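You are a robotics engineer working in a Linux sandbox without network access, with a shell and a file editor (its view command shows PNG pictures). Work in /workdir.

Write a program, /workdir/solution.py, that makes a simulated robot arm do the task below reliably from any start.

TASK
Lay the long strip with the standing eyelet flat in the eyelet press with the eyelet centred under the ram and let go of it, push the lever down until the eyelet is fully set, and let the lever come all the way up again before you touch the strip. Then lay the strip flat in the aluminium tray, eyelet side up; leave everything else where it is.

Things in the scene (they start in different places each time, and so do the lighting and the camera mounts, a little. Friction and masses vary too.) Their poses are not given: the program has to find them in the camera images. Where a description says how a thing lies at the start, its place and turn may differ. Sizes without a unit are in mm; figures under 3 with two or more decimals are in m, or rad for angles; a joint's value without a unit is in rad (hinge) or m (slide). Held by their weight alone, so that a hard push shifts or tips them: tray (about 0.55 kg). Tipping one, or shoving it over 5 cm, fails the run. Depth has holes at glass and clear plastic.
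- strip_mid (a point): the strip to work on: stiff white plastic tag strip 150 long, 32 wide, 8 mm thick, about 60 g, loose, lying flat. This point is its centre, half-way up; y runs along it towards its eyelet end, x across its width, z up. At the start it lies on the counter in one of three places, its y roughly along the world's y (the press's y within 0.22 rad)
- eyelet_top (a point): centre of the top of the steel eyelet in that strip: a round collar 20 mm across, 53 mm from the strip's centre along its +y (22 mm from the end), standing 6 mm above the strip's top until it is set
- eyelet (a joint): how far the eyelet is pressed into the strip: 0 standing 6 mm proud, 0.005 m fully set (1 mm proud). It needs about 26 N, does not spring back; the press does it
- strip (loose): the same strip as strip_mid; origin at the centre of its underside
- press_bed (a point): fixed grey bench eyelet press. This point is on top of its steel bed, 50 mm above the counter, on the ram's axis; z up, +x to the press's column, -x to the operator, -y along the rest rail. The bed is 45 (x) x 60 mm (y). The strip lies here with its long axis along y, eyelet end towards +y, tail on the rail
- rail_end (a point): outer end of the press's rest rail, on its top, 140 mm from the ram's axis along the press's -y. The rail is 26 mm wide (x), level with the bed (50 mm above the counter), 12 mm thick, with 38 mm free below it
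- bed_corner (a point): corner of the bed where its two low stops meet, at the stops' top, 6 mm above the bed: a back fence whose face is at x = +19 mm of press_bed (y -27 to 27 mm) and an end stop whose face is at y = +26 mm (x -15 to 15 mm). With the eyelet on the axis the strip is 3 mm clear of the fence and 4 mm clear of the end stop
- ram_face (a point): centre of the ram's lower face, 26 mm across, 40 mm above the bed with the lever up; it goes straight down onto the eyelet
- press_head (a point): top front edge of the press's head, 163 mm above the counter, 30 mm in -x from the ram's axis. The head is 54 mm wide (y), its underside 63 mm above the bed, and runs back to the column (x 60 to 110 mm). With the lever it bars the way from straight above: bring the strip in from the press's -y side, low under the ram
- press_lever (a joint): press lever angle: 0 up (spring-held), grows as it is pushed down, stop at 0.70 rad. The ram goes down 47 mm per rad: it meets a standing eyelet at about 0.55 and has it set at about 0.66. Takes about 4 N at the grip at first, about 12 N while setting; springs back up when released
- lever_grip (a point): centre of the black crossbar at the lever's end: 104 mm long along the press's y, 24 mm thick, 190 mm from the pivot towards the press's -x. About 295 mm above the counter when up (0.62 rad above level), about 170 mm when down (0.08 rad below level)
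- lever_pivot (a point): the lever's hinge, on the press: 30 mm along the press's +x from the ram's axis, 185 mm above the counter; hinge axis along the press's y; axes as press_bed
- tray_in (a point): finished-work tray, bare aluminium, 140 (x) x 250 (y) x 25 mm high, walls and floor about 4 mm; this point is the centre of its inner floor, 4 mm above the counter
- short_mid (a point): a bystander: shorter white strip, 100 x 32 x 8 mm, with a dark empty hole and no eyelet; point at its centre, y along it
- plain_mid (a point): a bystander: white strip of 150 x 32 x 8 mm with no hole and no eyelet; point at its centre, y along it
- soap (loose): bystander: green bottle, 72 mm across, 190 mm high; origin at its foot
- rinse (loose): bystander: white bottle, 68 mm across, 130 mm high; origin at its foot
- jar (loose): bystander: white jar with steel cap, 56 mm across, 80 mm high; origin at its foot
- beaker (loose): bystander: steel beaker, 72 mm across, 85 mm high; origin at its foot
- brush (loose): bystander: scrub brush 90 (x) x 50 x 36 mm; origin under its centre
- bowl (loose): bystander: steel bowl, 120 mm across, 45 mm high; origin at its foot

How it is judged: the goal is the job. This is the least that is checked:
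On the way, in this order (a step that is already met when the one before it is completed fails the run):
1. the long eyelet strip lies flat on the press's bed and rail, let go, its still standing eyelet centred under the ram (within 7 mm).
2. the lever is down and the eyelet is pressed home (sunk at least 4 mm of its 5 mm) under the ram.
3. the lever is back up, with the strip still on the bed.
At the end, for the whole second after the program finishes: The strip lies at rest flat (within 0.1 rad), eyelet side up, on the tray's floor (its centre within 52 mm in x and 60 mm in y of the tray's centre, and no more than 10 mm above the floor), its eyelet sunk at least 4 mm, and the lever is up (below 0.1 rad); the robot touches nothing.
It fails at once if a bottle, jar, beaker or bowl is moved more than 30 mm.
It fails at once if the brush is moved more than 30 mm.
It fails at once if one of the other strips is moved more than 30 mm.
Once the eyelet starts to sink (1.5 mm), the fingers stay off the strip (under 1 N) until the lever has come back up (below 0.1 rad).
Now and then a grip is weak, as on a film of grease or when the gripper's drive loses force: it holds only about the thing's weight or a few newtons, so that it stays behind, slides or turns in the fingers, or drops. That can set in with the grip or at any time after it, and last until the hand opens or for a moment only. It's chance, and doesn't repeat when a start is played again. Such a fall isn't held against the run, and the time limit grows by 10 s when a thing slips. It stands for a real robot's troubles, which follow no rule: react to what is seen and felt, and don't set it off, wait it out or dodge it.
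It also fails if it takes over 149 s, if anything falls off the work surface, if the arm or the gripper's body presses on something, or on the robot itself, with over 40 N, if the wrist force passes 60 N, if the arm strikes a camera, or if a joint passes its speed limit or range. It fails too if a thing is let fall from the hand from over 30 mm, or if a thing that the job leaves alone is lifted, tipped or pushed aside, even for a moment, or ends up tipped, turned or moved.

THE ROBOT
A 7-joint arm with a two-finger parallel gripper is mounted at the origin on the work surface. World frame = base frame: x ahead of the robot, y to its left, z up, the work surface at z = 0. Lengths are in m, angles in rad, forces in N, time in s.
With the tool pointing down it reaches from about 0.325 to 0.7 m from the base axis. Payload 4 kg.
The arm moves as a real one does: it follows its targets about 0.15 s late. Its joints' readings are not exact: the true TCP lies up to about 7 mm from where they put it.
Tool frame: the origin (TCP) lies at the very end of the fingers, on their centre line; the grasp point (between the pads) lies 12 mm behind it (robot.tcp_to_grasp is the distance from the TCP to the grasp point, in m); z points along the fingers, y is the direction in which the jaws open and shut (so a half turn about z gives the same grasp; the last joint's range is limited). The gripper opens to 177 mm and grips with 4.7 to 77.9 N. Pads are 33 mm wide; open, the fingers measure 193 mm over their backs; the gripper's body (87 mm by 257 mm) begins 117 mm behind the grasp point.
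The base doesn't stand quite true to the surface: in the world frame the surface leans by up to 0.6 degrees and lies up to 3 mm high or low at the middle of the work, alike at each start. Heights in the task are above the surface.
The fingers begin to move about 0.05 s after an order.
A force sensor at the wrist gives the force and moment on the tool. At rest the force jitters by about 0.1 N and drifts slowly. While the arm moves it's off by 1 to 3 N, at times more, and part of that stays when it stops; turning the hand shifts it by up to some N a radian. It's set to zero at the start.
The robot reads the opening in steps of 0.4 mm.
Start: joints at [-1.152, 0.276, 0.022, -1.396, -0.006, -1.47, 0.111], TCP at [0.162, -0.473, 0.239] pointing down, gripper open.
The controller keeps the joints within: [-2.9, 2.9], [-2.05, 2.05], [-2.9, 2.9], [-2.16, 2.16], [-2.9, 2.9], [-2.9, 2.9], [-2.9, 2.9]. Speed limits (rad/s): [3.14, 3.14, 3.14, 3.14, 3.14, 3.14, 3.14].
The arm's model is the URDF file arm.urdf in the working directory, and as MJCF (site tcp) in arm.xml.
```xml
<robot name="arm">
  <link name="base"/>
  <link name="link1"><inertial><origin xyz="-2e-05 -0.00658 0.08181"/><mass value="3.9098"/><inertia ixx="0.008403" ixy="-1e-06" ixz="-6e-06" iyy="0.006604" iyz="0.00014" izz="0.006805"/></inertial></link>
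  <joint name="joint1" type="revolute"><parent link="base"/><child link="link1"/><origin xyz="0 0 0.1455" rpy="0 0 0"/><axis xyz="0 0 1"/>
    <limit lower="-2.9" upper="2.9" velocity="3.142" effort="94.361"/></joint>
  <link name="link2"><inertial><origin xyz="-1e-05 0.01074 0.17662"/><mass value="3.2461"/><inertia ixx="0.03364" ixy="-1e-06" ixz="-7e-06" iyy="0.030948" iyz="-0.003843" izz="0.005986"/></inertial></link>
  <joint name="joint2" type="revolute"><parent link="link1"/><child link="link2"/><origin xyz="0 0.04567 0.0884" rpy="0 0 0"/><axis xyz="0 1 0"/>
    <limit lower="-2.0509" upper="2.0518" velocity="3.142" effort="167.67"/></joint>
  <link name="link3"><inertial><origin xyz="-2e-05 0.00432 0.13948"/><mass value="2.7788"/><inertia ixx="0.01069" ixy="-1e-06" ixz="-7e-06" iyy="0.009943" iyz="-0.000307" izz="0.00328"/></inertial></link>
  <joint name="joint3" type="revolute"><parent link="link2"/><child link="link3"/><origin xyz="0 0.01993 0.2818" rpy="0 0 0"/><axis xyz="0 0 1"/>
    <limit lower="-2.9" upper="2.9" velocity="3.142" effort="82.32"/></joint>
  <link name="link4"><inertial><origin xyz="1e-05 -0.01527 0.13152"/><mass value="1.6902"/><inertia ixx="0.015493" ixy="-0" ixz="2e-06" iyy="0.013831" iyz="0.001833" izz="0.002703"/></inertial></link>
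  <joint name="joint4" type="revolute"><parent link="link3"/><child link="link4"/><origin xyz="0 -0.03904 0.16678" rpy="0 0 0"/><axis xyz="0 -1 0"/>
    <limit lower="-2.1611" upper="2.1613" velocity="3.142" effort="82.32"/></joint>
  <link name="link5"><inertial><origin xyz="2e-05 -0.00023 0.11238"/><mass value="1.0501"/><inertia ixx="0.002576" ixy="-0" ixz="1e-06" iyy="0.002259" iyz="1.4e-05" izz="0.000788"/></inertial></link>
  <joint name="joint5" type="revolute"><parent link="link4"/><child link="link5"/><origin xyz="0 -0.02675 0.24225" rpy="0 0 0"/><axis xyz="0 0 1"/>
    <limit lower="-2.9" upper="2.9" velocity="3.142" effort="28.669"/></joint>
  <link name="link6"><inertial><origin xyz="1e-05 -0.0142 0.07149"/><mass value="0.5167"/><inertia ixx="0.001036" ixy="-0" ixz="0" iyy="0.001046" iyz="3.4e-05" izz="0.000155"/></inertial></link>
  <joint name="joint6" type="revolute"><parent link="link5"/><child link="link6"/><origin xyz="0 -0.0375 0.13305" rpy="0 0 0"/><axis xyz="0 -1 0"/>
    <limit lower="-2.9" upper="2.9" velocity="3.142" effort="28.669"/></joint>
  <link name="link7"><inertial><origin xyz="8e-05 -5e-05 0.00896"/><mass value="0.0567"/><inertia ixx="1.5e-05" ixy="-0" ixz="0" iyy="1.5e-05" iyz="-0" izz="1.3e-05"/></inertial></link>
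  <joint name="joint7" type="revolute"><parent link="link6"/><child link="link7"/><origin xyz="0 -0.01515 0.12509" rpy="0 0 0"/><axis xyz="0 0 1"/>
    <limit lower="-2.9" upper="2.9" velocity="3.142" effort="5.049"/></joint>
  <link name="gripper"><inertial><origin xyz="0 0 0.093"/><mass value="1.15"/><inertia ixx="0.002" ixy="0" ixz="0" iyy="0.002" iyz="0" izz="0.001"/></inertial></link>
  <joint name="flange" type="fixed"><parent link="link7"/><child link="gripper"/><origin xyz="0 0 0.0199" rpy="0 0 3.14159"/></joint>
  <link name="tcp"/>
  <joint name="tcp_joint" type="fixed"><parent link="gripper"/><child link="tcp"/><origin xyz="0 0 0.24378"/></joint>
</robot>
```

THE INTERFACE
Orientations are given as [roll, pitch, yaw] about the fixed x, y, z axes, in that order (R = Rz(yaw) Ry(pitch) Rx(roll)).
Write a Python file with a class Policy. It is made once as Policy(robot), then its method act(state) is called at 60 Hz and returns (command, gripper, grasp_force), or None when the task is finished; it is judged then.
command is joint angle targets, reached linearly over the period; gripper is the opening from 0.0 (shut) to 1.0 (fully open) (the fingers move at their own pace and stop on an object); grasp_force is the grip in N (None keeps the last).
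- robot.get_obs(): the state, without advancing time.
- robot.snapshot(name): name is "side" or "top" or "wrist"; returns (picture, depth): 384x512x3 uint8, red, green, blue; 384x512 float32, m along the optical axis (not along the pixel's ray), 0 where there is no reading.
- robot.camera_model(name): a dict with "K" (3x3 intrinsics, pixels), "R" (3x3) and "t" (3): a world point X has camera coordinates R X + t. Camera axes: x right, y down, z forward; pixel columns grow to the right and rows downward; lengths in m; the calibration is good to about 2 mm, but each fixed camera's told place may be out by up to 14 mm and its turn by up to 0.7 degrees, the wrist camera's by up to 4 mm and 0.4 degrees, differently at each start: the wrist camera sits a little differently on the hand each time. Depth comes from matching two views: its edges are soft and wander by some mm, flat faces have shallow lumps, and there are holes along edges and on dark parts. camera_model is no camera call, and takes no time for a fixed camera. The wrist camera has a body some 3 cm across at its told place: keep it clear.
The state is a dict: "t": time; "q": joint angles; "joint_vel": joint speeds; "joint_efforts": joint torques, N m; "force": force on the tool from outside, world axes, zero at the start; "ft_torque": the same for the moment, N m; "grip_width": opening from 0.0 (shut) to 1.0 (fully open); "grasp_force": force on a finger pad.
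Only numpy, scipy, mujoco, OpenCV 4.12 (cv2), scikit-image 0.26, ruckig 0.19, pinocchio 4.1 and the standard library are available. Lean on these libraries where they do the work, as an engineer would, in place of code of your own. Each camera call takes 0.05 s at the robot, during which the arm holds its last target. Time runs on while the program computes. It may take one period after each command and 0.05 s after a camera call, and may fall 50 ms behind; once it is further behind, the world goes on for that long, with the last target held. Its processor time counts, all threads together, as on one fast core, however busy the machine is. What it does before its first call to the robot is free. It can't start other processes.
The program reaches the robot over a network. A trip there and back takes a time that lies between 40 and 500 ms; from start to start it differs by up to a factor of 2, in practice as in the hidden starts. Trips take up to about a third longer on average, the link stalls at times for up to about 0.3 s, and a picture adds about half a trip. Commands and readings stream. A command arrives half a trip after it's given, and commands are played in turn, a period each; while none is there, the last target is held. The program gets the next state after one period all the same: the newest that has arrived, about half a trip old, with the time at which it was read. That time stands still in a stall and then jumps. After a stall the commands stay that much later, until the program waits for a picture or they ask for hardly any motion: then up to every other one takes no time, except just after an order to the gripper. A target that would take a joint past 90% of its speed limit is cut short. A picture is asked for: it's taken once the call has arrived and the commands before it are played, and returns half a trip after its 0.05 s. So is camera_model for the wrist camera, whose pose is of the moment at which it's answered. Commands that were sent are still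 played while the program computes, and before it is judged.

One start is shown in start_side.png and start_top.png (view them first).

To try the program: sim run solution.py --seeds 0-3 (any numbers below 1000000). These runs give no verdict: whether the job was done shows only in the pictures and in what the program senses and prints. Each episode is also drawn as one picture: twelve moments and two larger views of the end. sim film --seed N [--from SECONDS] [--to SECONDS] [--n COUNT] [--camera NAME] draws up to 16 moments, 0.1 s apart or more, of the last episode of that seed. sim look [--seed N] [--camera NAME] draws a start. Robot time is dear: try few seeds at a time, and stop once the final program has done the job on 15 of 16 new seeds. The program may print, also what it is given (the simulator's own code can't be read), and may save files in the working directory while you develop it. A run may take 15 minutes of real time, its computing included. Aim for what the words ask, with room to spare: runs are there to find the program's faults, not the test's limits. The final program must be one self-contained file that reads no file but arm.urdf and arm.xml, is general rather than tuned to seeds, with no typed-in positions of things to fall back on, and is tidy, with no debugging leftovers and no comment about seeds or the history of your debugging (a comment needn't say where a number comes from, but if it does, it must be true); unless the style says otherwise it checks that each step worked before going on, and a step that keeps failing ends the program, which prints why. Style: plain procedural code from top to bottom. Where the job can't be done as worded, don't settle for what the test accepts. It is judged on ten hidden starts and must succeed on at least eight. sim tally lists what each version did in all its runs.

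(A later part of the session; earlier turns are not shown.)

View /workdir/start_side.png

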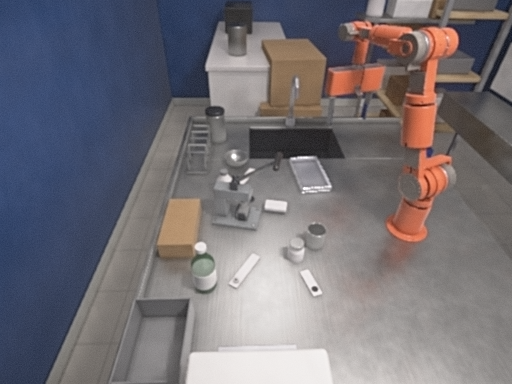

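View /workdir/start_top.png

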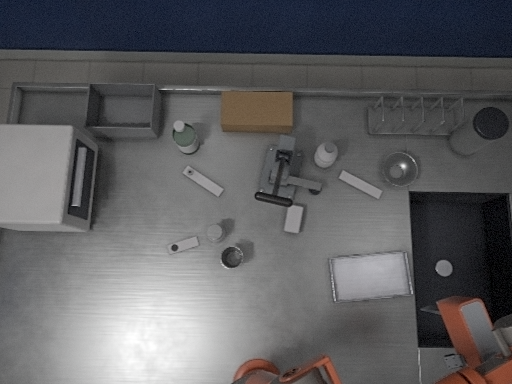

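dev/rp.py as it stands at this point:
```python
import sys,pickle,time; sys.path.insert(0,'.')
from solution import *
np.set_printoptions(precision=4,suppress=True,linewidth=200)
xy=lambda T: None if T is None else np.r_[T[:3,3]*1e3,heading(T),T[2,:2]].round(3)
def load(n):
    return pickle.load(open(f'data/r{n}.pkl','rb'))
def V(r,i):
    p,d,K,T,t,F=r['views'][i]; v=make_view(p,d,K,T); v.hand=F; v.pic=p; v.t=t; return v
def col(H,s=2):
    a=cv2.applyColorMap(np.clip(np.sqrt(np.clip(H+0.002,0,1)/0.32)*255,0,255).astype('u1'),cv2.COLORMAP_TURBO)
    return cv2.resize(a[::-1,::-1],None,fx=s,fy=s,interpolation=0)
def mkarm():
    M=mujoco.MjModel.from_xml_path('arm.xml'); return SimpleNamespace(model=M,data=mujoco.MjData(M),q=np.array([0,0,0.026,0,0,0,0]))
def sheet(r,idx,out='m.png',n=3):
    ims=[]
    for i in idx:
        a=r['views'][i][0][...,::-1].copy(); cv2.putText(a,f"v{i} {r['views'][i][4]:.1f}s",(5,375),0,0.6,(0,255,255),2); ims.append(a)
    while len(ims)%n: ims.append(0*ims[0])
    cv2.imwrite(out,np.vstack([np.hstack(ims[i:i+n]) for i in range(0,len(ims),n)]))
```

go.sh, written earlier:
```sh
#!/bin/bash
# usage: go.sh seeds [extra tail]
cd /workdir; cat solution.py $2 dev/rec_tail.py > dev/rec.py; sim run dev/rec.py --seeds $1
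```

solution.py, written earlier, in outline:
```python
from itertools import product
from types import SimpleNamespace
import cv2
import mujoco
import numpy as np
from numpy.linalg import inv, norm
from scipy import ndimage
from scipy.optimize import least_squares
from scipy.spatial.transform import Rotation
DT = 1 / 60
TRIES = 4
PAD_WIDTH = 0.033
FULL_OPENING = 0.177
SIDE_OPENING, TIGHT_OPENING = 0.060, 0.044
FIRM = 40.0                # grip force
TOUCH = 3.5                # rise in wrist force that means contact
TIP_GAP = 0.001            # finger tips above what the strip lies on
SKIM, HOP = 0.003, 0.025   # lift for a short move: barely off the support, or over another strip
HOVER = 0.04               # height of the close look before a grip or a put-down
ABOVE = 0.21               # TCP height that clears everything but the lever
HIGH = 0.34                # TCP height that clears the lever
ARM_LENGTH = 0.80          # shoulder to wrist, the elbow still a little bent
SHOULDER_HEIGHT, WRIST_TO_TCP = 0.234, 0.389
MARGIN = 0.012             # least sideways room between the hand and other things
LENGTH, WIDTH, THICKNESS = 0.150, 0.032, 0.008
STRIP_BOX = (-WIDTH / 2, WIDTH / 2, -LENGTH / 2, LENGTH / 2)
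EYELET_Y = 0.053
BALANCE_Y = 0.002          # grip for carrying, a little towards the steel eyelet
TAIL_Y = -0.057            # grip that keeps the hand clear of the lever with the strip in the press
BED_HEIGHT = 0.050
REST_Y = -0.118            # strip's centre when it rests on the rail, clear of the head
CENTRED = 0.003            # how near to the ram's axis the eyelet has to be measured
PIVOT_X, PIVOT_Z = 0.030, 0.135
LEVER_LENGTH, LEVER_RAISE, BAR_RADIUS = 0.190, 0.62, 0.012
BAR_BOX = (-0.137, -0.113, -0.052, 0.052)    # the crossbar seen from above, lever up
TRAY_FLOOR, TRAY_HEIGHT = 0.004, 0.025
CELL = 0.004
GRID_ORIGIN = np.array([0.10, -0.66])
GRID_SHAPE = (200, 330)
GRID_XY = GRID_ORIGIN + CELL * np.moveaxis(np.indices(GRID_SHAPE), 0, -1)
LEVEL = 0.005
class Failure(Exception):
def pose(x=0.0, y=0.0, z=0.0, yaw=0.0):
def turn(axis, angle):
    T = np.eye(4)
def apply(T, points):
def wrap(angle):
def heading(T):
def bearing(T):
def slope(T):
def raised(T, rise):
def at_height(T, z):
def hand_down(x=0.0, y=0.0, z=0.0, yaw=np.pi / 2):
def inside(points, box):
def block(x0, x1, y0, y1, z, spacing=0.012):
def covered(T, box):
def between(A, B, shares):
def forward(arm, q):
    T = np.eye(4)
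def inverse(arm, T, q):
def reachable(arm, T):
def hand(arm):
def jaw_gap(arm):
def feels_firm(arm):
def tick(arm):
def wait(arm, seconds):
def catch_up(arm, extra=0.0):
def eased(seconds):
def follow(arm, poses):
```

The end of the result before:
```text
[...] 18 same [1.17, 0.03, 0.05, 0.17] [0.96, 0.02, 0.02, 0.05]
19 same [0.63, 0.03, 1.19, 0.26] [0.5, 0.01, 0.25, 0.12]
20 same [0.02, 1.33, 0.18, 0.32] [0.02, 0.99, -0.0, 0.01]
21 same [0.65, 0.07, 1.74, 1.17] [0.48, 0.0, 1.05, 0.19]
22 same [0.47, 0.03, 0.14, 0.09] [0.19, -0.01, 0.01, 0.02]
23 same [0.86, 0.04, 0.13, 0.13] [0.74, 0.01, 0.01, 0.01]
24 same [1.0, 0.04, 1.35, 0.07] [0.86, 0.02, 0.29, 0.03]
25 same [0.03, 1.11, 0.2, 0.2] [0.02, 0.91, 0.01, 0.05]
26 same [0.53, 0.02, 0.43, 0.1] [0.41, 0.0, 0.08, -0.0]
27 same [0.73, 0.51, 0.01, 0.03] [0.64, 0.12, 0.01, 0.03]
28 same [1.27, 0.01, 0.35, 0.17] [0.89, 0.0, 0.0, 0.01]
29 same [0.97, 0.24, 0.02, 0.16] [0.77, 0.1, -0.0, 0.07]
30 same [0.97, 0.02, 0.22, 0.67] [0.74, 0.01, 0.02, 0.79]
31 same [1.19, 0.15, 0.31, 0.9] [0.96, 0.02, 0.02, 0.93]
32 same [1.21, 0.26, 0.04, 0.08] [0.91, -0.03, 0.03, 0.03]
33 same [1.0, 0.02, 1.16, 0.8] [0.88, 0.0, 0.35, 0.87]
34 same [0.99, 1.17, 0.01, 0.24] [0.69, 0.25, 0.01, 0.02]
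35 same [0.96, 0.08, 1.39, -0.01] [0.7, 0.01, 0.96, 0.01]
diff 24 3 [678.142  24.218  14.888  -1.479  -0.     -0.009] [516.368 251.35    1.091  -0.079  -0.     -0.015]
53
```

```bash
cd /workdir && cat > dev/t19.py <<'E'
import sys,glob; sys.path.insert(0,'dev')
from rp import *
import solution as S
class R:
    def __init__(s,d): s.d=d
    def camera_model(s,n): return s.d[n][2]
    def snapshot(s,n): return s.d[n][:2]
fs=sorted(glob.glob('data/c*.pkl'))+[f'data/s{k}.pkl' for k in range(12)]
ms=S.match_strips
for k,f in enumerate(fs):
    d=pickle.load(open(f,'rb')); arm=mkarm(); arm.robot=R(d); L=[]
    def spy(*a): L.extend(ms(*a)); return L
    S.match_strips=spy; b=S.survey(arm)
    m=d['top'][2]; v=make_view(*d['top'][:2],m['K'],camera_pose(m))
    out=[]
    for T in b.places:
        sc=[s for U,s in L if np.allclose(U[:2,3],T[:2,3])][0]
        out.append(f"({T[0,3]:.2f},{T[1,3]:.2f}) s{sc*1e3:.1f} d{max(bore_darkness(v,T,y) for y in(-.053,.053)):.2f}")
    print(k,' | '.join(out))
E
python3 dev/t19.py
```

```text
0 (0.62,-0.29) s6.3 d0.65 | (0.52,0.34) s5.3 d0.19 | (0.46,0.35) s3.2 d0.52 | (0.40,0.30) s3.7 d0.10
1 (0.53,0.34) s7.3 d0.84 | (0.63,-0.32) s6.7 d0.02 | (0.60,0.29) s5.4 d0.30 | (0.56,0.32) s3.3 d0.22
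2 (0.44,0.18) s6.7 d0.59 | (0.52,0.36) s6.4 d0.02 | (0.60,-0.24) s4.4 d0.02 | (0.56,0.37) s3.0 d0.02
3 (0.57,0.25) s6.6 d0.32 | (0.46,0.25) s6.7 d0.01 | (0.65,-0.34) s4.6 d0.11 | (0.52,0.22) s3.1 d0.01
4 (0.49,0.22) s6.3 d0.38 | (0.56,-0.40) s6.8 d0.02 | (0.39,0.30) s5.4 d0.05 | (0.53,0.24) s3.1 d0.47
5 (0.63,-0.21) s7.2 d0.70 | (0.42,0.32) s7.7 d0.01 | (0.53,0.32) s5.2 d0.01 | (0.46,0.43) s3.0 d0.01
6 (0.54,-0.28) s7.0 d0.58 | (0.54,0.28) s6.9 d0.01 | (0.47,0.34) s4.7 d0.12 | (0.51,0.34) s3.5 d0.62
7 (0.46,0.35) s7.2 d1.44 | (0.54,0.21) s6.3 d0.01 | (0.65,-0.27) s5.1 d-0.00 | (0.53,0.43) s3.1 d1.25
8 (0.60,0.31) s7.0 d0.01 | (0.53,0.31) s5.3 d0.96 | (0.67,-0.26) s5.0 d0.00 | (0.88,0.46) s3.8 d0.00
9 (0.45,0.21) s6.7 d0.89 | (0.64,-0.33) s7.5 d0.02 | (0.58,0.31) s3.9 d0.01 | (0.77,0.20) s2.6 d0.01
10 (0.50,0.25) s6.8 d0.97 | (0.60,0.35) s6.0 d0.01 | (0.63,-0.29) s4.7 d0.11 | (0.88,0.48) s3.1 d-0.05
11 (0.60,0.30) s7.0 d0.76 | (0.46,0.26) s5.6 d0.03 | (0.68,-0.33) s4.7 d0.03 | (0.65,0.23) s3.2 d0.01
12 (0.34,0.28) s8.1 d0.52 | (0.74,-0.45) s5.3 d0.00 | (0.56,0.29) s5.1 d-0.01 | (0.38,0.29) s3.4 d-0.01
13 (0.60,-0.25) s7.0 d1.05 | (0.59,0.32) s6.5 d0.03 | (0.46,0.32) s5.1 d-0.02 | (0.16,0.59) s2.5 d0.05
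14 (0.53,0.29) s7.2 d0.78 | (0.44,0.30) s6.7 d0.02 | (0.62,-0.27) s5.9 d0.01 | (0.88,0.47) s3.1 d0.04
15 (0.62,-0.20) s7.7 d0.77 | (0.52,0.31) s6.1 d0.01 | (0.38,0.29) s6.0 d0.00 | (0.88,0.49) s2.9 d-0.10
16 (0.58,-0.21) s6.8 d0.78 | (0.44,0.26) s7.5 d0.00 | (0.55,0.33) s5.0 d0.00 | (0.41,-0.48) s3.4 d0.02
17 (0.58,-0.26) s6.6 d0.60 | (0.56,0.34) s5.6 d0.56 | (0.39,0.28) s6.9 d0.04 | (0.54,-0.26) s2.9 d0.02
18 (0.64,-0.27) s7.4 d0.96 | (0.52,0.32) s6.7 d0.02 | (0.41,0.33) s6.3 d0.02 | (0.40,-0.47) s2.8 d0.05
19 (0.63,0.23) s7.4 d0.50 | (0.49,0.33) s7.5 d0.01 | (0.63,-0.31) s5.8 d0.25 | (0.52,0.31) s3.1 d0.12
20 (0.70,0.45) s7.2 d0.02 | (0.49,0.37) s5.6 d0.99 | (0.59,-0.26) s4.2 d-0.00 | (0.88,0.47) s2.9 d0.01
21 (0.64,-0.32) s6.6 d0.48 | (0.43,0.25) s5.6 d1.05 | (0.56,0.32) s7.2 d0.00 | (0.50,0.28) s3.1 d0.19
22 (0.60,0.31) s7.7 d0.19 | (0.67,-0.25) s6.5 d-0.01 | (0.45,0.32) s4.8 d0.01 | (0.54,-0.46) s2.7 d0.02
23 (0.44,0.32) s6.5 d0.74 | (0.68,-0.28) s6.7 d0.01 | (0.39,0.27) s5.5 d0.01 | (0.52,0.26) s3.3 d0.01
24 (0.58,-0.20) s8.0 d0.86 | (0.43,0.30) s6.1 d0.02 | (0.60,0.28) s4.0 d0.29 | (0.25,0.02) s2.7 d0.03
25 (0.59,0.37) s8.1 d0.02 | (0.51,0.37) s6.5 d0.91 | (0.64,-0.26) s4.6 d0.01 | (0.56,0.38) s2.9 d0.05
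26 (0.64,0.29) s6.6 d0.41 | (0.47,0.30) s6.5 d0.00 | (0.66,-0.31) s3.8 d0.08 | (0.26,0.45) s3.2 d-0.00
27 (0.46,0.18) s7.2 d0.64 | (0.54,0.38) s6.2 d0.01 | (0.67,-0.31) s5.2 d0.12 | (0.20,0.54) s2.9 d0.03
28 (0.55,0.39) s6.1 d0.89 | (0.64,-0.30) s7.1 d0.00 | (0.47,0.30) s3.7 d0.00 | (0.51,0.30) s2.9 d0.01
29 (0.53,0.26) s7.1 d0.77 | (0.60,-0.32) s6.1 d-0.00 | (0.43,0.44) s5.4 d0.10 | (0.50,0.21) s2.9 d0.07
30 (0.65,0.23) s7.2 d0.74 | (0.47,0.24) s5.3 d0.01 | (0.64,0.34) s2.8 d0.79 | (0.62,-0.31) s3.9 d0.02
31 (0.38,0.23) s6.2 d0.96 | (0.51,0.32) s6.9 d0.02 | (0.68,-0.26) s4.8 d0.02 | (0.34,0.24) s3.0 d0.93
32 (0.47,0.21) s7.5 d0.91 | (0.58,0.32) s5.7 d0.03 | (0.60,-0.28) s5.0 d-0.03 | (0.50,-0.48) s3.2 d0.03
33 (0.57,-0.22) s7.1 d0.88 | (0.41,0.29) s7.0 d0.00 | (0.57,0.31) s4.6 d0.35 | (0.61,-0.22) s3.1 d0.87
34 (0.50,0.38) s5.9 d0.69 | (0.60,0.29) s6.6 d0.01 | (0.63,-0.28) s5.2 d0.25 | (0.88,0.47) s3.9 d0.02
35 (0.52,-0.22) s7.3 d0.70 | (0.29,0.30) s6.8 d0.01 | (0.51,0.28) s5.2 d0.96 | (0.32,0.35) s3.1 d0.01
```

```bash
cd /workdir && md5sum solution.py && sim run solution.py --seeds 411 && sim run solution.py --seeds 500-503; sim tally | tail -1
```

```text
a071242fd673f849f8ac67987e25cbd5  solution.py
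seed 411: ran (90.36 s, 1.87 s of it while the program computed)
  peaks (forces smoothed over 0.04 s; joint_speed as a share of its limit): {'wrist_N': 21.68, 'joint_speed': 0.56}
  printed:
    poor grip: 32 mm, 7 N
    the eyelet lies 0.4 mm from the ram's axis
    the eyelet stands 0.9 mm proud
    done: the strip lies in the tray with its eyelet set
seed 411 drawn, picture: /workdir/pics/film_83_411.png
1 run
seed 500: ran (87.94 s, 1.99 s of it while the program computed)
  peaks (forces smoothed over 0.04 s; joint_speed as a share of its limit): {'wrist_N': 17.82, 'joint_speed': 0.56}
  printed:
    the eyelet lies 0.6 mm from the ram's axis
    the eyelet stands 1.0 mm proud
    done: the strip lies in the tray with its eyelet set
seed 501: ran (106.26 s, 2.57 s of it while the program computed)
  peaks (forces smoothed over 0.04 s; joint_speed as a share of its limit): {'wrist_N': 21.47, 'joint_speed': 0.56}
  printed:
    poor grip: 32 mm, 5 N
    the eyelet lies 0.8 mm from the ram's axis
    the eyelet stands 0.9 mm proud
    done: the strip lies in the tray with its eyelet set
seed 502: ran (95.06 s, 1.7 s of it while the program computed)
  peaks (forces smoothed over 0.04 s; joint_speed as a share of its limit): {'wrist_N': 29.07, 'joint_speed': 0.57}
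  printed:
    the eyelet lies 0.5 mm from the ram's axis
    the eyelet stands 1.0 mm proud
    done: the strip lies in the tray with its eyelet set
seed 503: ran (97.13 s, 1.97 s of it while the program computed)
  peaks (forces smoothed over 0.04 s; joint_speed as a share of its limit): {'wrist_N': 23.53, 'joint_speed': 0.56}
  printed:
    the eyelet lies 1.0 mm from the ram's axis
    the eyelet stands 0.6 mm proud
    done: the strip lies in the tray with its eyelet set
seed 500 drawn, picture: /workdir/pics/film_87_500.png
seed 501 drawn, picture: /workdir/pics/film_87_501.png
seed 502 drawn, picture: /workdir/pics/film_87_502.png
seed 503 drawn, picture: /workdir/pics/film_87_503.png
4 run
version 26, solution.py as it stands: 5 runs, on seeds 411,500-503; peak wrist force 29 N, highest fall 1 mm, largest shift of a thing to be left alone 0 mm
```

```bash
cd /workdir && cat > dev/ends.py <<'E'
import sys,cv2,numpy as np
ims=[]
for f in sys.argv[1:]:
    a=cv2.imread(f)[675:]; a=cv2.resize(a,None,fx=0.7,fy=0.7,interpolation=cv2.INTER_AREA); cv2.putText(a,f.split('_')[-1][:-4],(5,300),0,0.8,(0,255,255),2); ims.append(a)
while len(ims)%2: ims.append(0*ims[0])
cv2.imwrite('m.png',np.vstack([np.hstack(ims[i:i+2]) for i in range(0,len(ims),2)]))
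E
python3 dev/ends.py pics/film_83_411.png pics/film_87_50?.png
```

View /workdir/m.png

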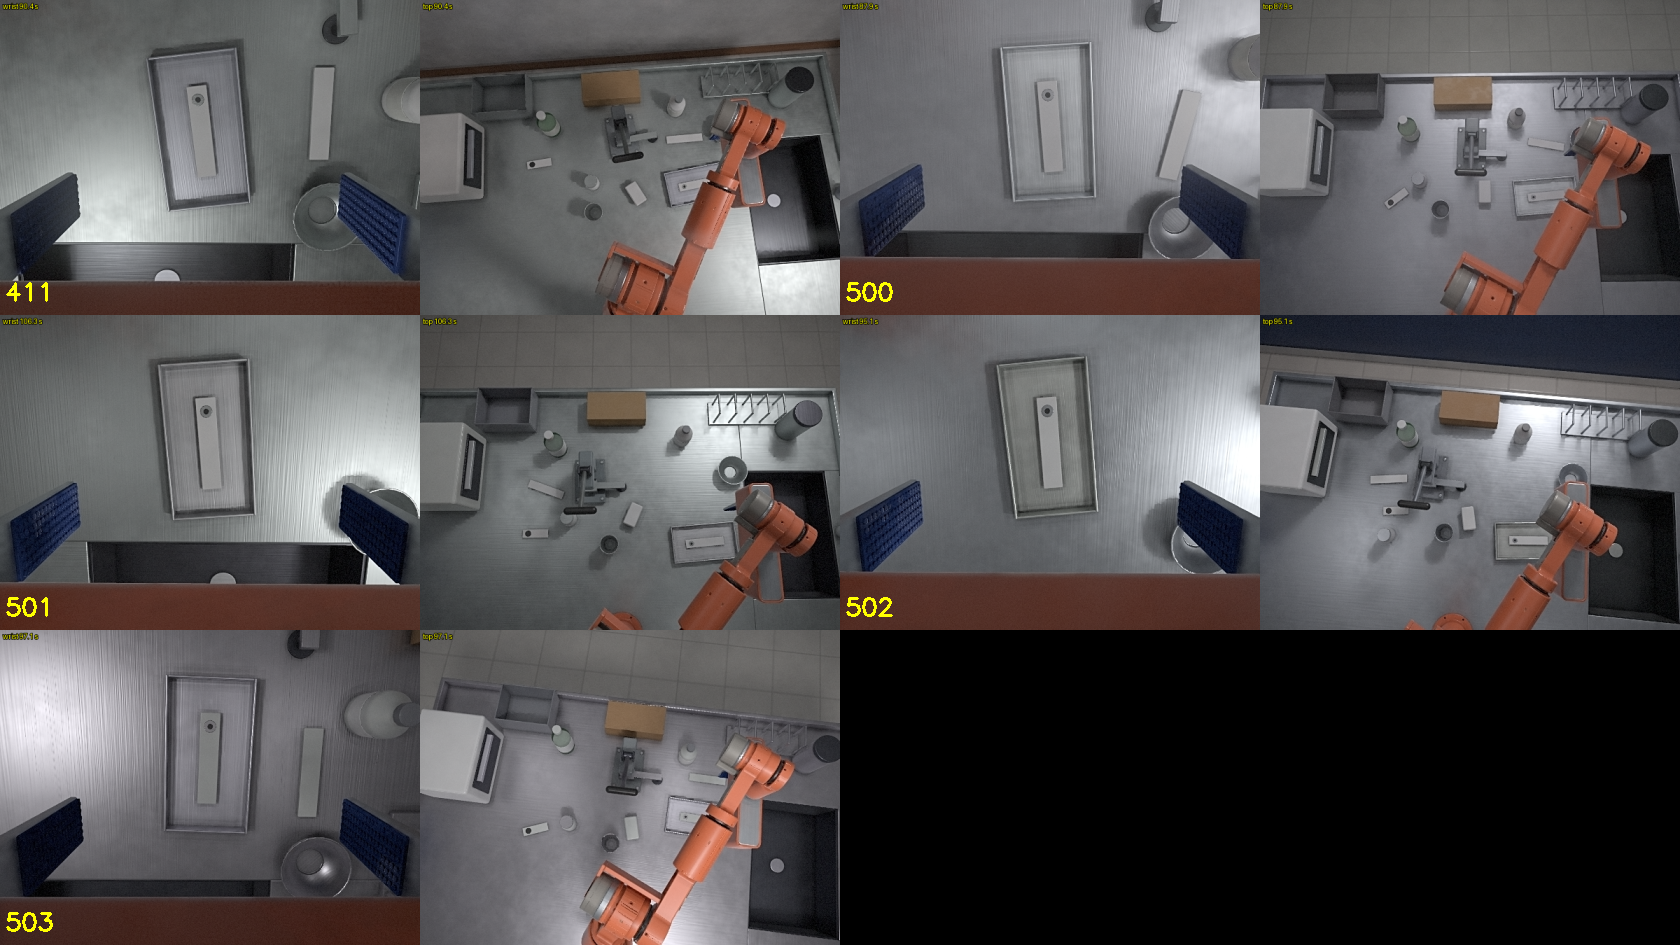

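```bash
cd /workdir && sim run solution.py --seeds 504-507; sim tally | tail -1; python3 dev/ends.py pics/film_*_50[4-7].png
```

View /workdir/m.png

```text
seed 504: ran (99.8 s, 1.85 s of it while the program computed)
  peaks (forces smoothed over 0.04 s; joint_speed as a share of its limit): {'wrist_N': 19.03, 'joint_speed': 0.56}
  printed:
    poor grip: 32 mm, 15 N
    lost hold of the strip
    poor grip: 32 mm, 3 N
    the eyelet lies 0.6 mm from the ram's axis
    the eyelet stands 1.1 mm proud
    done: the strip lies in the tray with its eyelet set
seed 505: ran (86.08 s, 2.02 s of it while the program computed)
  peaks (forces smoothed over 0.04 s; joint_speed as a share of its limit): {'wrist_N': 20.3, 'joint_speed': 0.56}
  printed:
    the eyelet lies 0.6 mm from the ram's axis
    the eyelet stands 0.9 mm proud
    done: the strip lies in the tray with its eyelet set
seed 506: ran (85.81 s, 1.92 s of it while the program computed)
  peaks (forces smoothed over 0.04 s; joint_speed as a share of its limit): {'wrist_N': 17.43, 'joint_speed': 0.56}
  printed:
    the eyelet lies 0.4 mm from the ram's axis
    the eyelet stands 1.0 mm proud
    done: the strip lies in the tray with its eyelet set
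seed 507: ran (95.32 s, 1.98 s of it while the program computed)
  peaks (forces smoothed over 0.04 s; joint_speed as a share of its limit): {'wrist_N': 19.09, 'joint_speed': 0.56}
  printed:
    poor grip: 32 mm, 20 N
    the eyelet lies 0.2 mm from the ram's axis
    the eyelet stands 1.1 mm proud
    poor grip: 32 mm, 2 N
    done: the strip lies in the tray with its eyelet set
seed 504 drawn, picture: /workdir/pics/film_91_504.png
seed 505 drawn, picture: /workdir/pics/film_91_505.png
seed 506 drawn, picture: /workdir/pics/film_91_506.png
seed 507 drawn, picture: /workdir/pics/film_91_507.png
4 run
version 26, solution.py as it stands: 9 runs, on seeds 411,500-507; peak wrist force 29 N, highest fall 1 mm, largest shift of a thing to be left alone 0 mm
```

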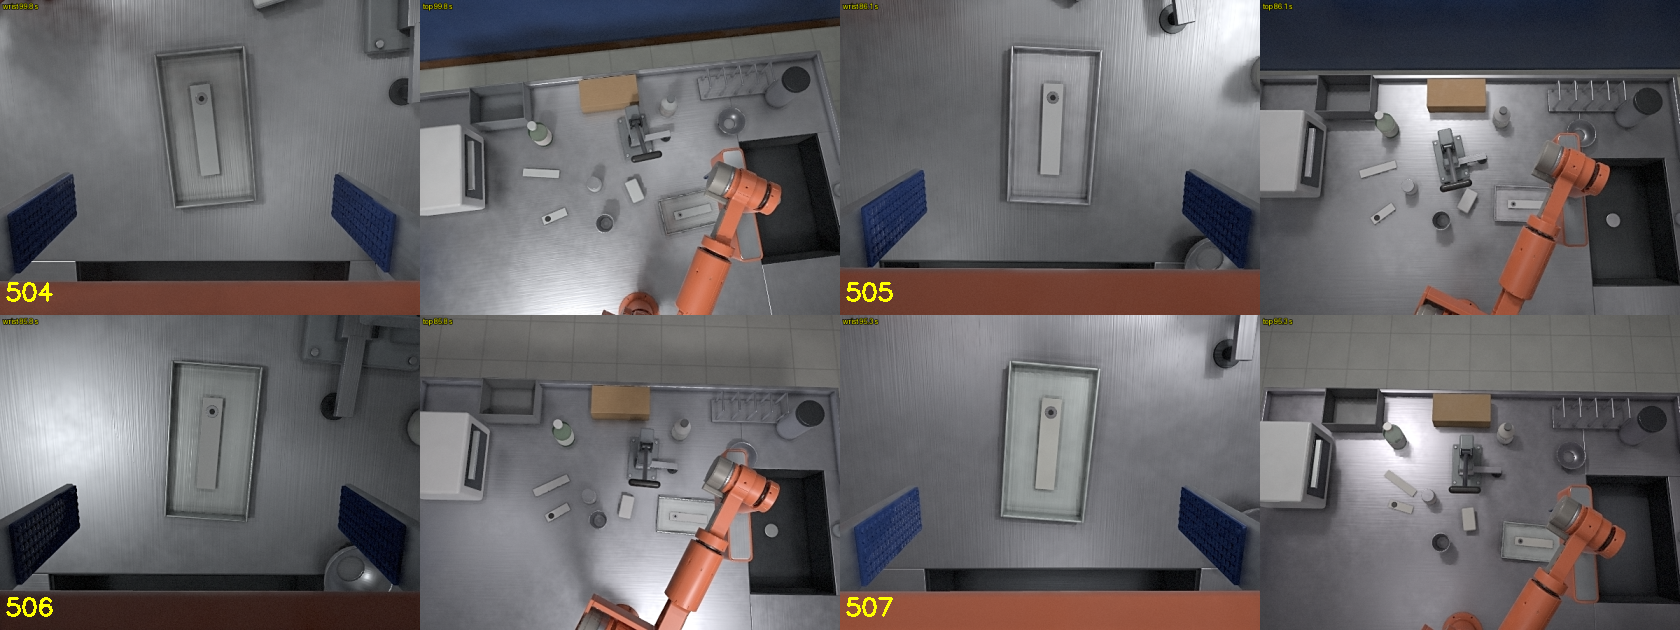

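```bash
cd /workdir && sim run solution.py --seeds 508-511; sim tally | tail -1; python3 dev/ends.py pics/film_*_50[89].png pics/film_*_51[01].png
```

View /workdir/m.png

```text
seed 508: ran (95.15 s, 1.78 s of it while the program computed)
  peaks (forces smoothed over 0.04 s; joint_speed as a share of its limit): {'wrist_N': 20.27, 'joint_speed': 0.56}
  printed:
    the eyelet lies 0.4 mm from the ram's axis
    the eyelet stands 1.1 mm proud
    done: the strip lies in the tray with its eyelet set
seed 509: ran (14.03 s, 1.2 s of it while the program computed)
  peaks (forces smoothed over 0.04 s; joint_speed as a share of its limit): {'wrist_N': 1.91, 'joint_speed': 0.39}
  printed:
    stopped: there is no room to grip the strip
seed 510: ran (101.75 s, 2.33 s of it while the program computed)
  peaks (forces smoothed over 0.04 s; joint_speed as a share of its limit): {'wrist_N': 18.85, 'joint_speed': 0.56}
  printed:
    the eyelet lies 0.1 mm from the ram's axis
    the eyelet stands 1.0 mm proud
    done: the strip lies in the tray with its eyelet set
seed 511: ran (96.62 s, 1.76 s of it while the program computed)
  peaks (forces smoothed over 0.04 s; joint_speed as a share of its limit): {'wrist_N': 17.92, 'joint_speed': 0.56}
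  printed:
    poor grip: 32 mm, 3 N
    the eyelet lies 0.7 mm from the ram's axis
    poor grip: 32 mm, 2 N
    the eyelet stands 1.0 mm proud
    done: the strip lies in the tray with its eyelet set
seed 508 drawn, picture: /workdir/pics/film_95_508.png
seed 509 drawn, picture: /workdir/pics/film_95_509.png
seed 510 drawn, picture: /workdir/pics/film_95_510.png
seed 511 drawn, picture: /workdir/pics/film_95_511.png
4 run
version 26, solution.py as it stands: 13 runs, on seeds 411,500-511; peak wrist force 29 N, highest fall 1 mm, largest shift of a thing to be left alone 0 mm
```

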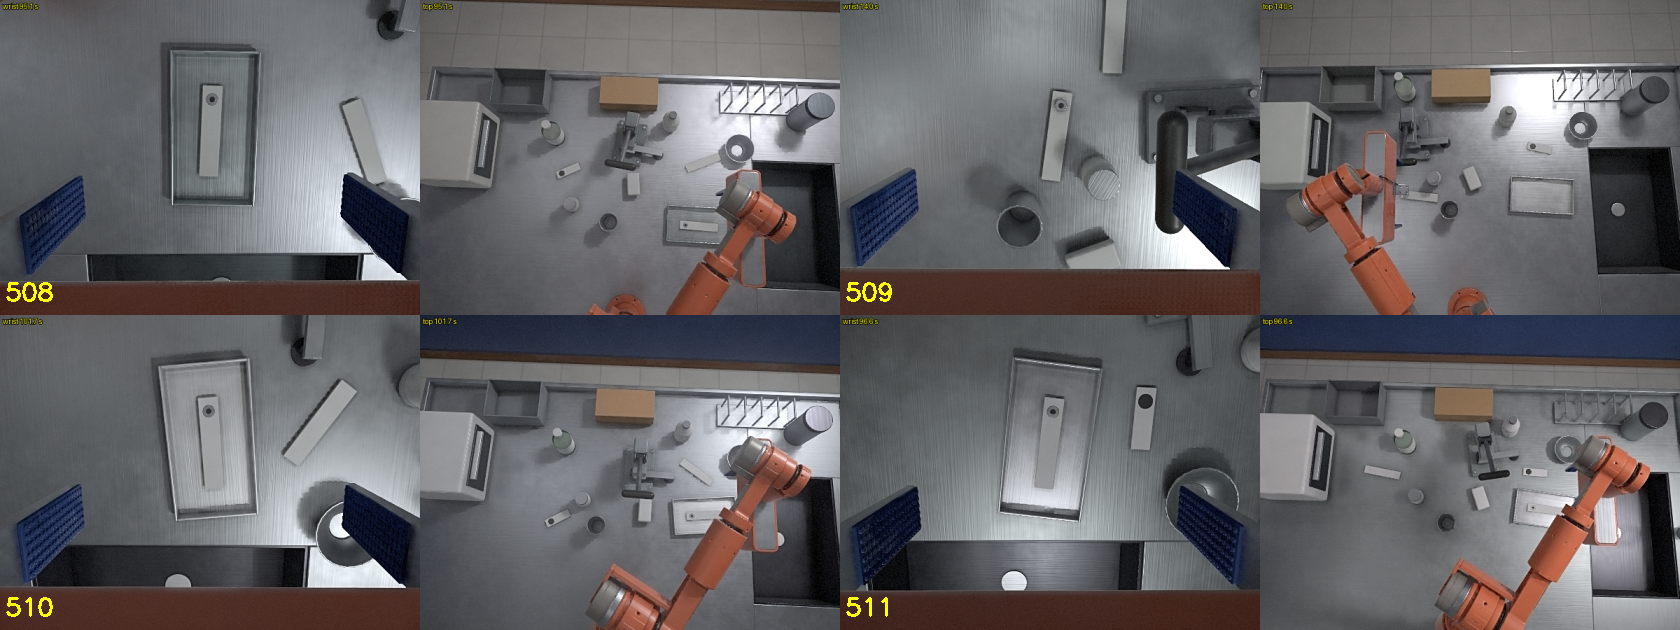

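```bash
cd /workdir && dev/go.sh 509 dev/stop2.py; cat > dev/t20.py <<'E'
import sys; sys.path.insert(0,'dev')
from rp import *
r=load(25); sc=r['sc']; S=r['strip']; arm=mkarm()
print('press',xy(sc.press),'strip',xy(S), xy(inv(sc.press)@S))
up=side_grips(arm,S,(-.057,-.04,-.02,0,.02,.04,.057),.044)+side_grips(arm,S,(-.057,0,.057),.044)+end_grips()
for g in up[7:10]: g.T=g.T@pose(yaw=np.pi)
print(np.array([[room(sc,hand_points(g.opening),[S@leaning(g,l).T]) for g in up] for l in (-.7,-.5,-.3,0,.3,.5,.7)]).round(3))
print(np.array([[reachable(arm,S@leaning(g,l).T) for g in up] for l in (-.7,-.5,-.3,0,.3,.5,.7)])*1)
Hh=(sc.room==0).sum(0)*LEVEL; Hh[covered(S,STRIP_BOX)]=0.02
v=V(r,3)
a=col(Hh,4)[:800,100:900]; p=cv2.resize(v.pic[...,::-1],(1066,800))
cv2.imwrite('m.png',np.hstack([a,p]))
E
python3 dev/t20.py
```

View /workdir/m.png

```text
seed 509: ran (14.7 s, 1.1 s of it while the program computed)
  peaks (forces smoothed over 0.04 s; joint_speed as a share of its limit): {'wrist_N': 2.17, 'joint_speed': 0.39}
  printed:
    [6.5-12.0] v3 find_strip [430.086 186.296   3.688  -0.132   0.      0.001] 
    shift None 0.04
    plan there is no room to grip the strip
    stopped: dev stop
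    saved 25
seed 509 drawn, picture: /workdir/pics/film_96_509.png
1 run
press [640.893 207.577  52.704   0.059   0.     -0.002] strip [430.086 186.296   3.688  -0.132   0.      0.001] [-211.691   -8.815  -49.032   -0.191   -0.       0.003]
[[0.    0.    0.    0.    0.    0.    0.004 0.    0.    0.    0.    0.   ]
 [0.    0.    0.    0.    0.    0.    0.    0.    0.    0.    0.    0.   ]
 [0.    0.    0.    0.    0.    0.    0.    0.    0.    0.    0.    0.   ]
 [0.    0.    0.    0.    0.    0.    0.    0.    0.    0.    0.    0.   ]
 [0.004 0.008 0.    0.    0.    0.    0.    0.    0.    0.    0.    0.   ]
 [0.    0.    0.004 0.    0.    0.    0.    0.    0.    0.008 0.    0.   ]
 [0.    0.    0.    0.    0.    0.    0.    0.    0.    0.03  0.    0.   ]]
[[1 1 1 1 1 1 1 1 1 1 1 0]
 [1 1 1 1 1 1 1 1 1 1 1 0]
 [1 1 1 1 1 1 1 1 1 1 1 0]
 [1 1 1 1 1 1 1 1 1 1 1 1]
 [1 1 1 1 1 1 1 1 1 1 0 1]
 [1 1 1 1 1 1 1 1 1 1 0 1]
 [1 1 1 1 1 1 1 1 1 1 0 1]]
```

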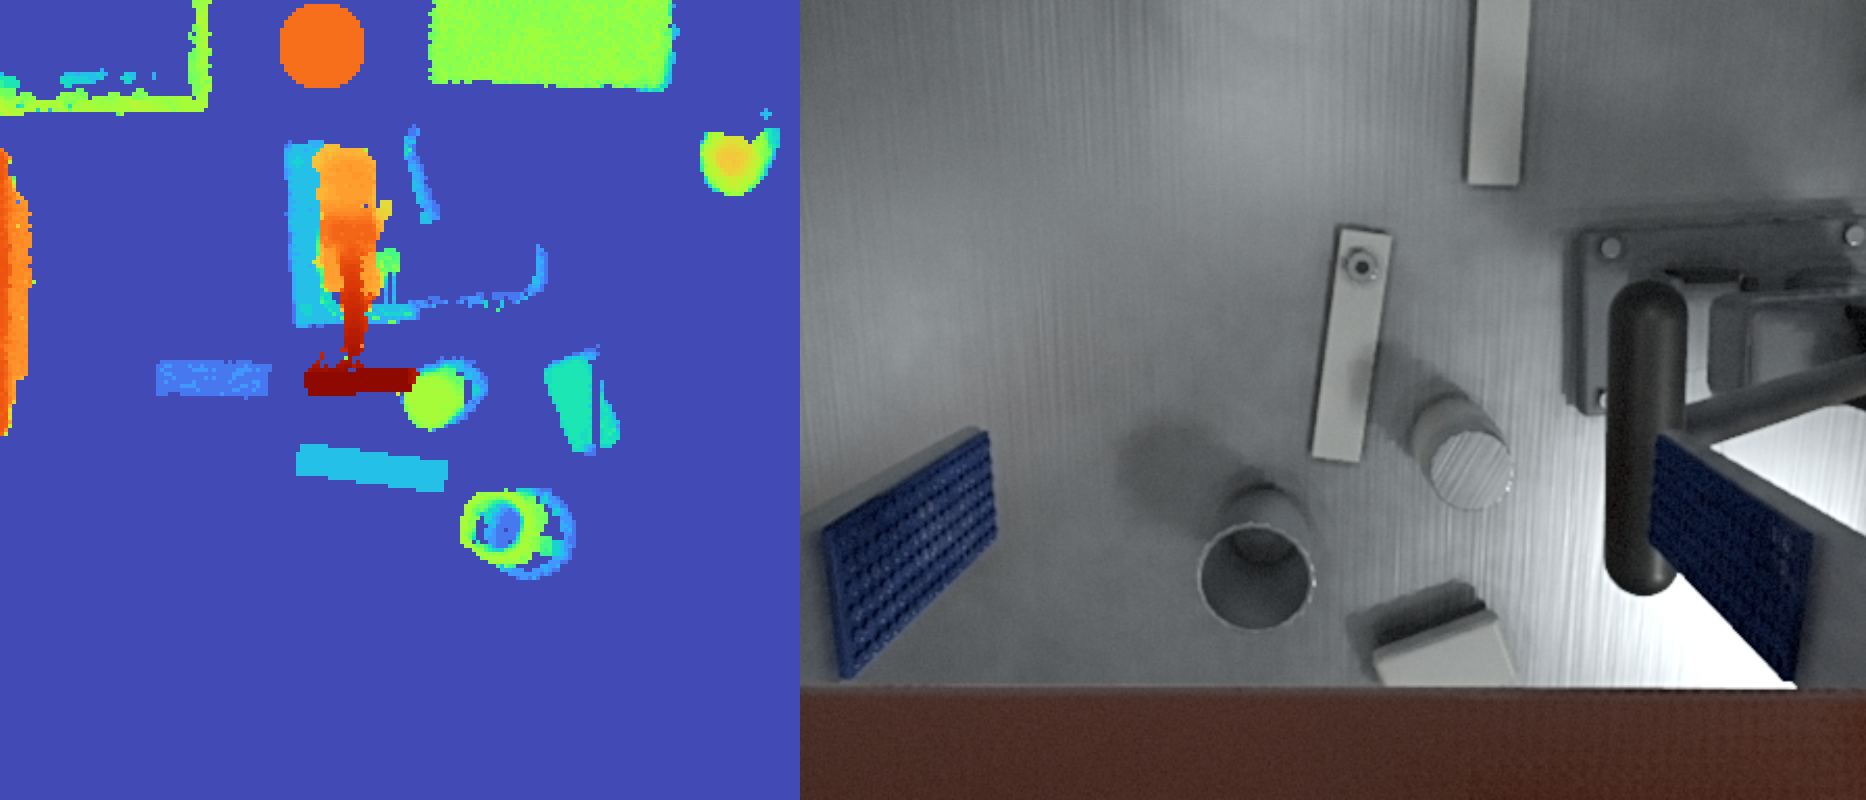

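```bash
cd /workdir && md5sum solution.py; sim run solution.py --seeds 512-515; sim tally | tail -3; python3 dev/ends.py pics/film_*_51[2-5].png
```

View /workdir/m.png

```text
a071242fd673f849f8ac67987e25cbd5  solution.py
seed 512: ran (85.9 s, 1.95 s of it while the program computed)
  peaks (forces smoothed over 0.04 s; joint_speed as a share of its limit): {'wrist_N': 21.02, 'joint_speed': 0.57}
  printed:
    the eyelet lies 0.0 mm from the ram's axis
    the eyelet stands 1.0 mm proud
    done: the strip lies in the tray with its eyelet set
seed 513: ran (119.72 s, 2.47 s of it while the program computed)
  peaks (forces smoothed over 0.04 s; joint_speed as a share of its limit): {'wrist_N': 19.46, 'joint_speed': 0.57}
  printed:
    the eyelet lies 0.2 mm from the ram's axis
    poor grip: 32 mm, 2 N
    the eyelet stands 1.0 mm proud
    done: the strip lies in the tray with its eyelet set
seed 514: ran (85.95 s, 1.87 s of it while the program computed)
  peaks (forces smoothed over 0.04 s; joint_speed as a share of its limit): {'wrist_N': 17.08, 'joint_speed': 0.56}
  printed:
    the eyelet lies 0.4 mm from the ram's axis
    the eyelet stands 0.9 mm proud
    done: the strip lies in the tray with its eyelet set
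seed 515: ran (86.72 s, 1.85 s of it while the program computed)
  peaks (forces smoothed over 0.04 s; joint_speed as a share of its limit): {'wrist_N': 16.68, 'joint_speed': 0.56}
  printed:
    the eyelet lies 0.6 mm from the ram's axis
    the eyelet stands 0.9 mm proud
    done: the strip lies in the tray with its eyelet set
seed 512 drawn, picture: /workdir/pics/film_100_512.png
seed 513 drawn, picture: /workdir/pics/film_100_513.png
seed 514 drawn, picture: /workdir/pics/film_100_514.png
seed 515 drawn, picture: /workdir/pics/film_100_515.png
4 run
version 25, dev/rec.py: 1 runs, on seeds 411; peak wrist force 2 N, highest fall 0 mm, largest shift of a thing to be left alone 0 mm
version 26, solution.py as it stands: 17 runs, on seeds 411,500-515; peak wrist force 29 N, highest fall 2 mm, largest shift of a thing to be left alone 0 mm
version 27, dev/rec.py: 1 runs, on seeds 509; peak wrist force 2 N, highest fall 0 mm, largest shift of a thing to be left alone 0 mm
```

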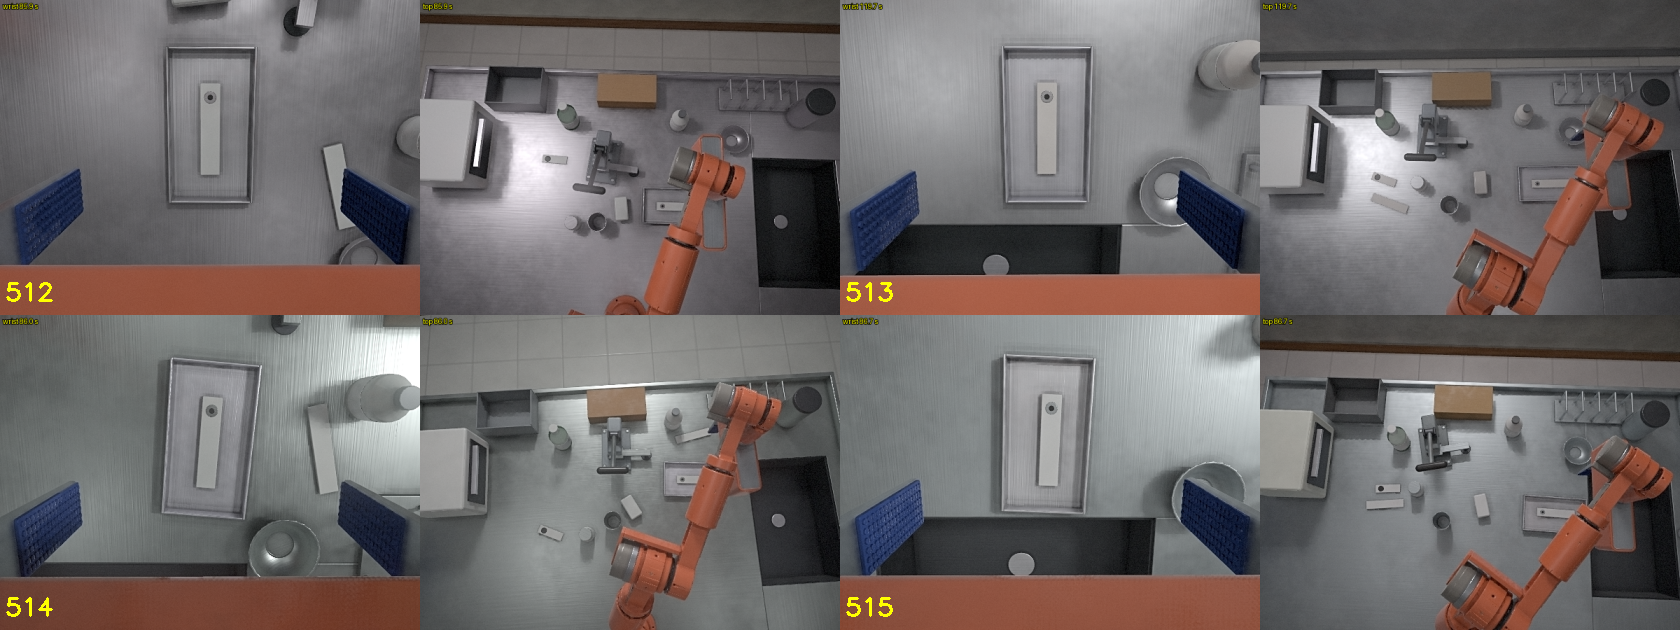

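```bash
cd /workdir && sim tally; sim tally --help 2>&1 | head; grep -n -i "seed\|debug\|todo" solution.py; grep -n "open(\|from_xml" solution.py
```

```text
versions 1-15: 32 runs
version 16, dev/rec.py: 1 runs, on seeds 101; peak wrist force 4 N, highest fall 0 mm, largest shift of a thing to be left alone 0 mm
version 17, dev/rec.py: 1 runs, on seeds 101; peak wrist force 4 N, highest fall 0 mm, largest shift of a thing to be left alone 0 mm
version 18, solution.py: 4 runs, on seeds 200-203; peak wrist force 46 N, highest fall 2 mm, largest shift of a thing to be left alone 0 mm
version 19, dev/rec.py: 1 runs, on seeds 201; peak wrist force 41 N, highest fall 2 mm, largest shift of a thing to be left alone 0 mm
version 20, dev/grab2.py: 24 runs, on seeds 300-323; peak wrist force 1 N, highest fall 0 mm, largest shift of a thing to be left alone 0 mm
version 21, dev/rec.py: 4 runs, on seeds 302,304,311,314; peak wrist force 22 N, highest fall 0 mm, largest shift of a thing to be left alone 0 mm
version 22, dev/rec.py: 1 runs, on seeds 304; peak wrist force 4 N, highest fall 0 mm, largest shift of a thing to be left alone 0 mm
version 23, dev/rec.py: 1 runs, on seeds 304; peak wrist force 17 N, highest fall 36 mm, largest shift of a thing to be left alone 0 mm
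version 24, solution.py: 12 runs, on seeds 400-411; peak wrist force 26 N, highest fall 2 mm, largest shift of a thing to be left alone 0 mm
version 25, dev/rec.py: 1 runs, on seeds 411; peak wrist force 2 N, highest fall 0 mm, largest shift of a thing to be left alone 0 mm
version 26, solution.py as it stands: 17 runs, on seeds 411,500-515; peak wrist force 29 N, highest fall 2 mm, largest shift of a thing to be left alone 0 mm
version 27, dev/rec.py: 1 runs, on seeds 509; peak wrist force 2 N, highest fall 0 mm, largest shift of a thing to be left alone 0 mm
usage: sim tally [-h] [program]

positional arguments:
  program

options:
  -h, --help  show this help message and exit
1043:        model = mujoco.MjModel.from_xml_path("arm.xml")
```

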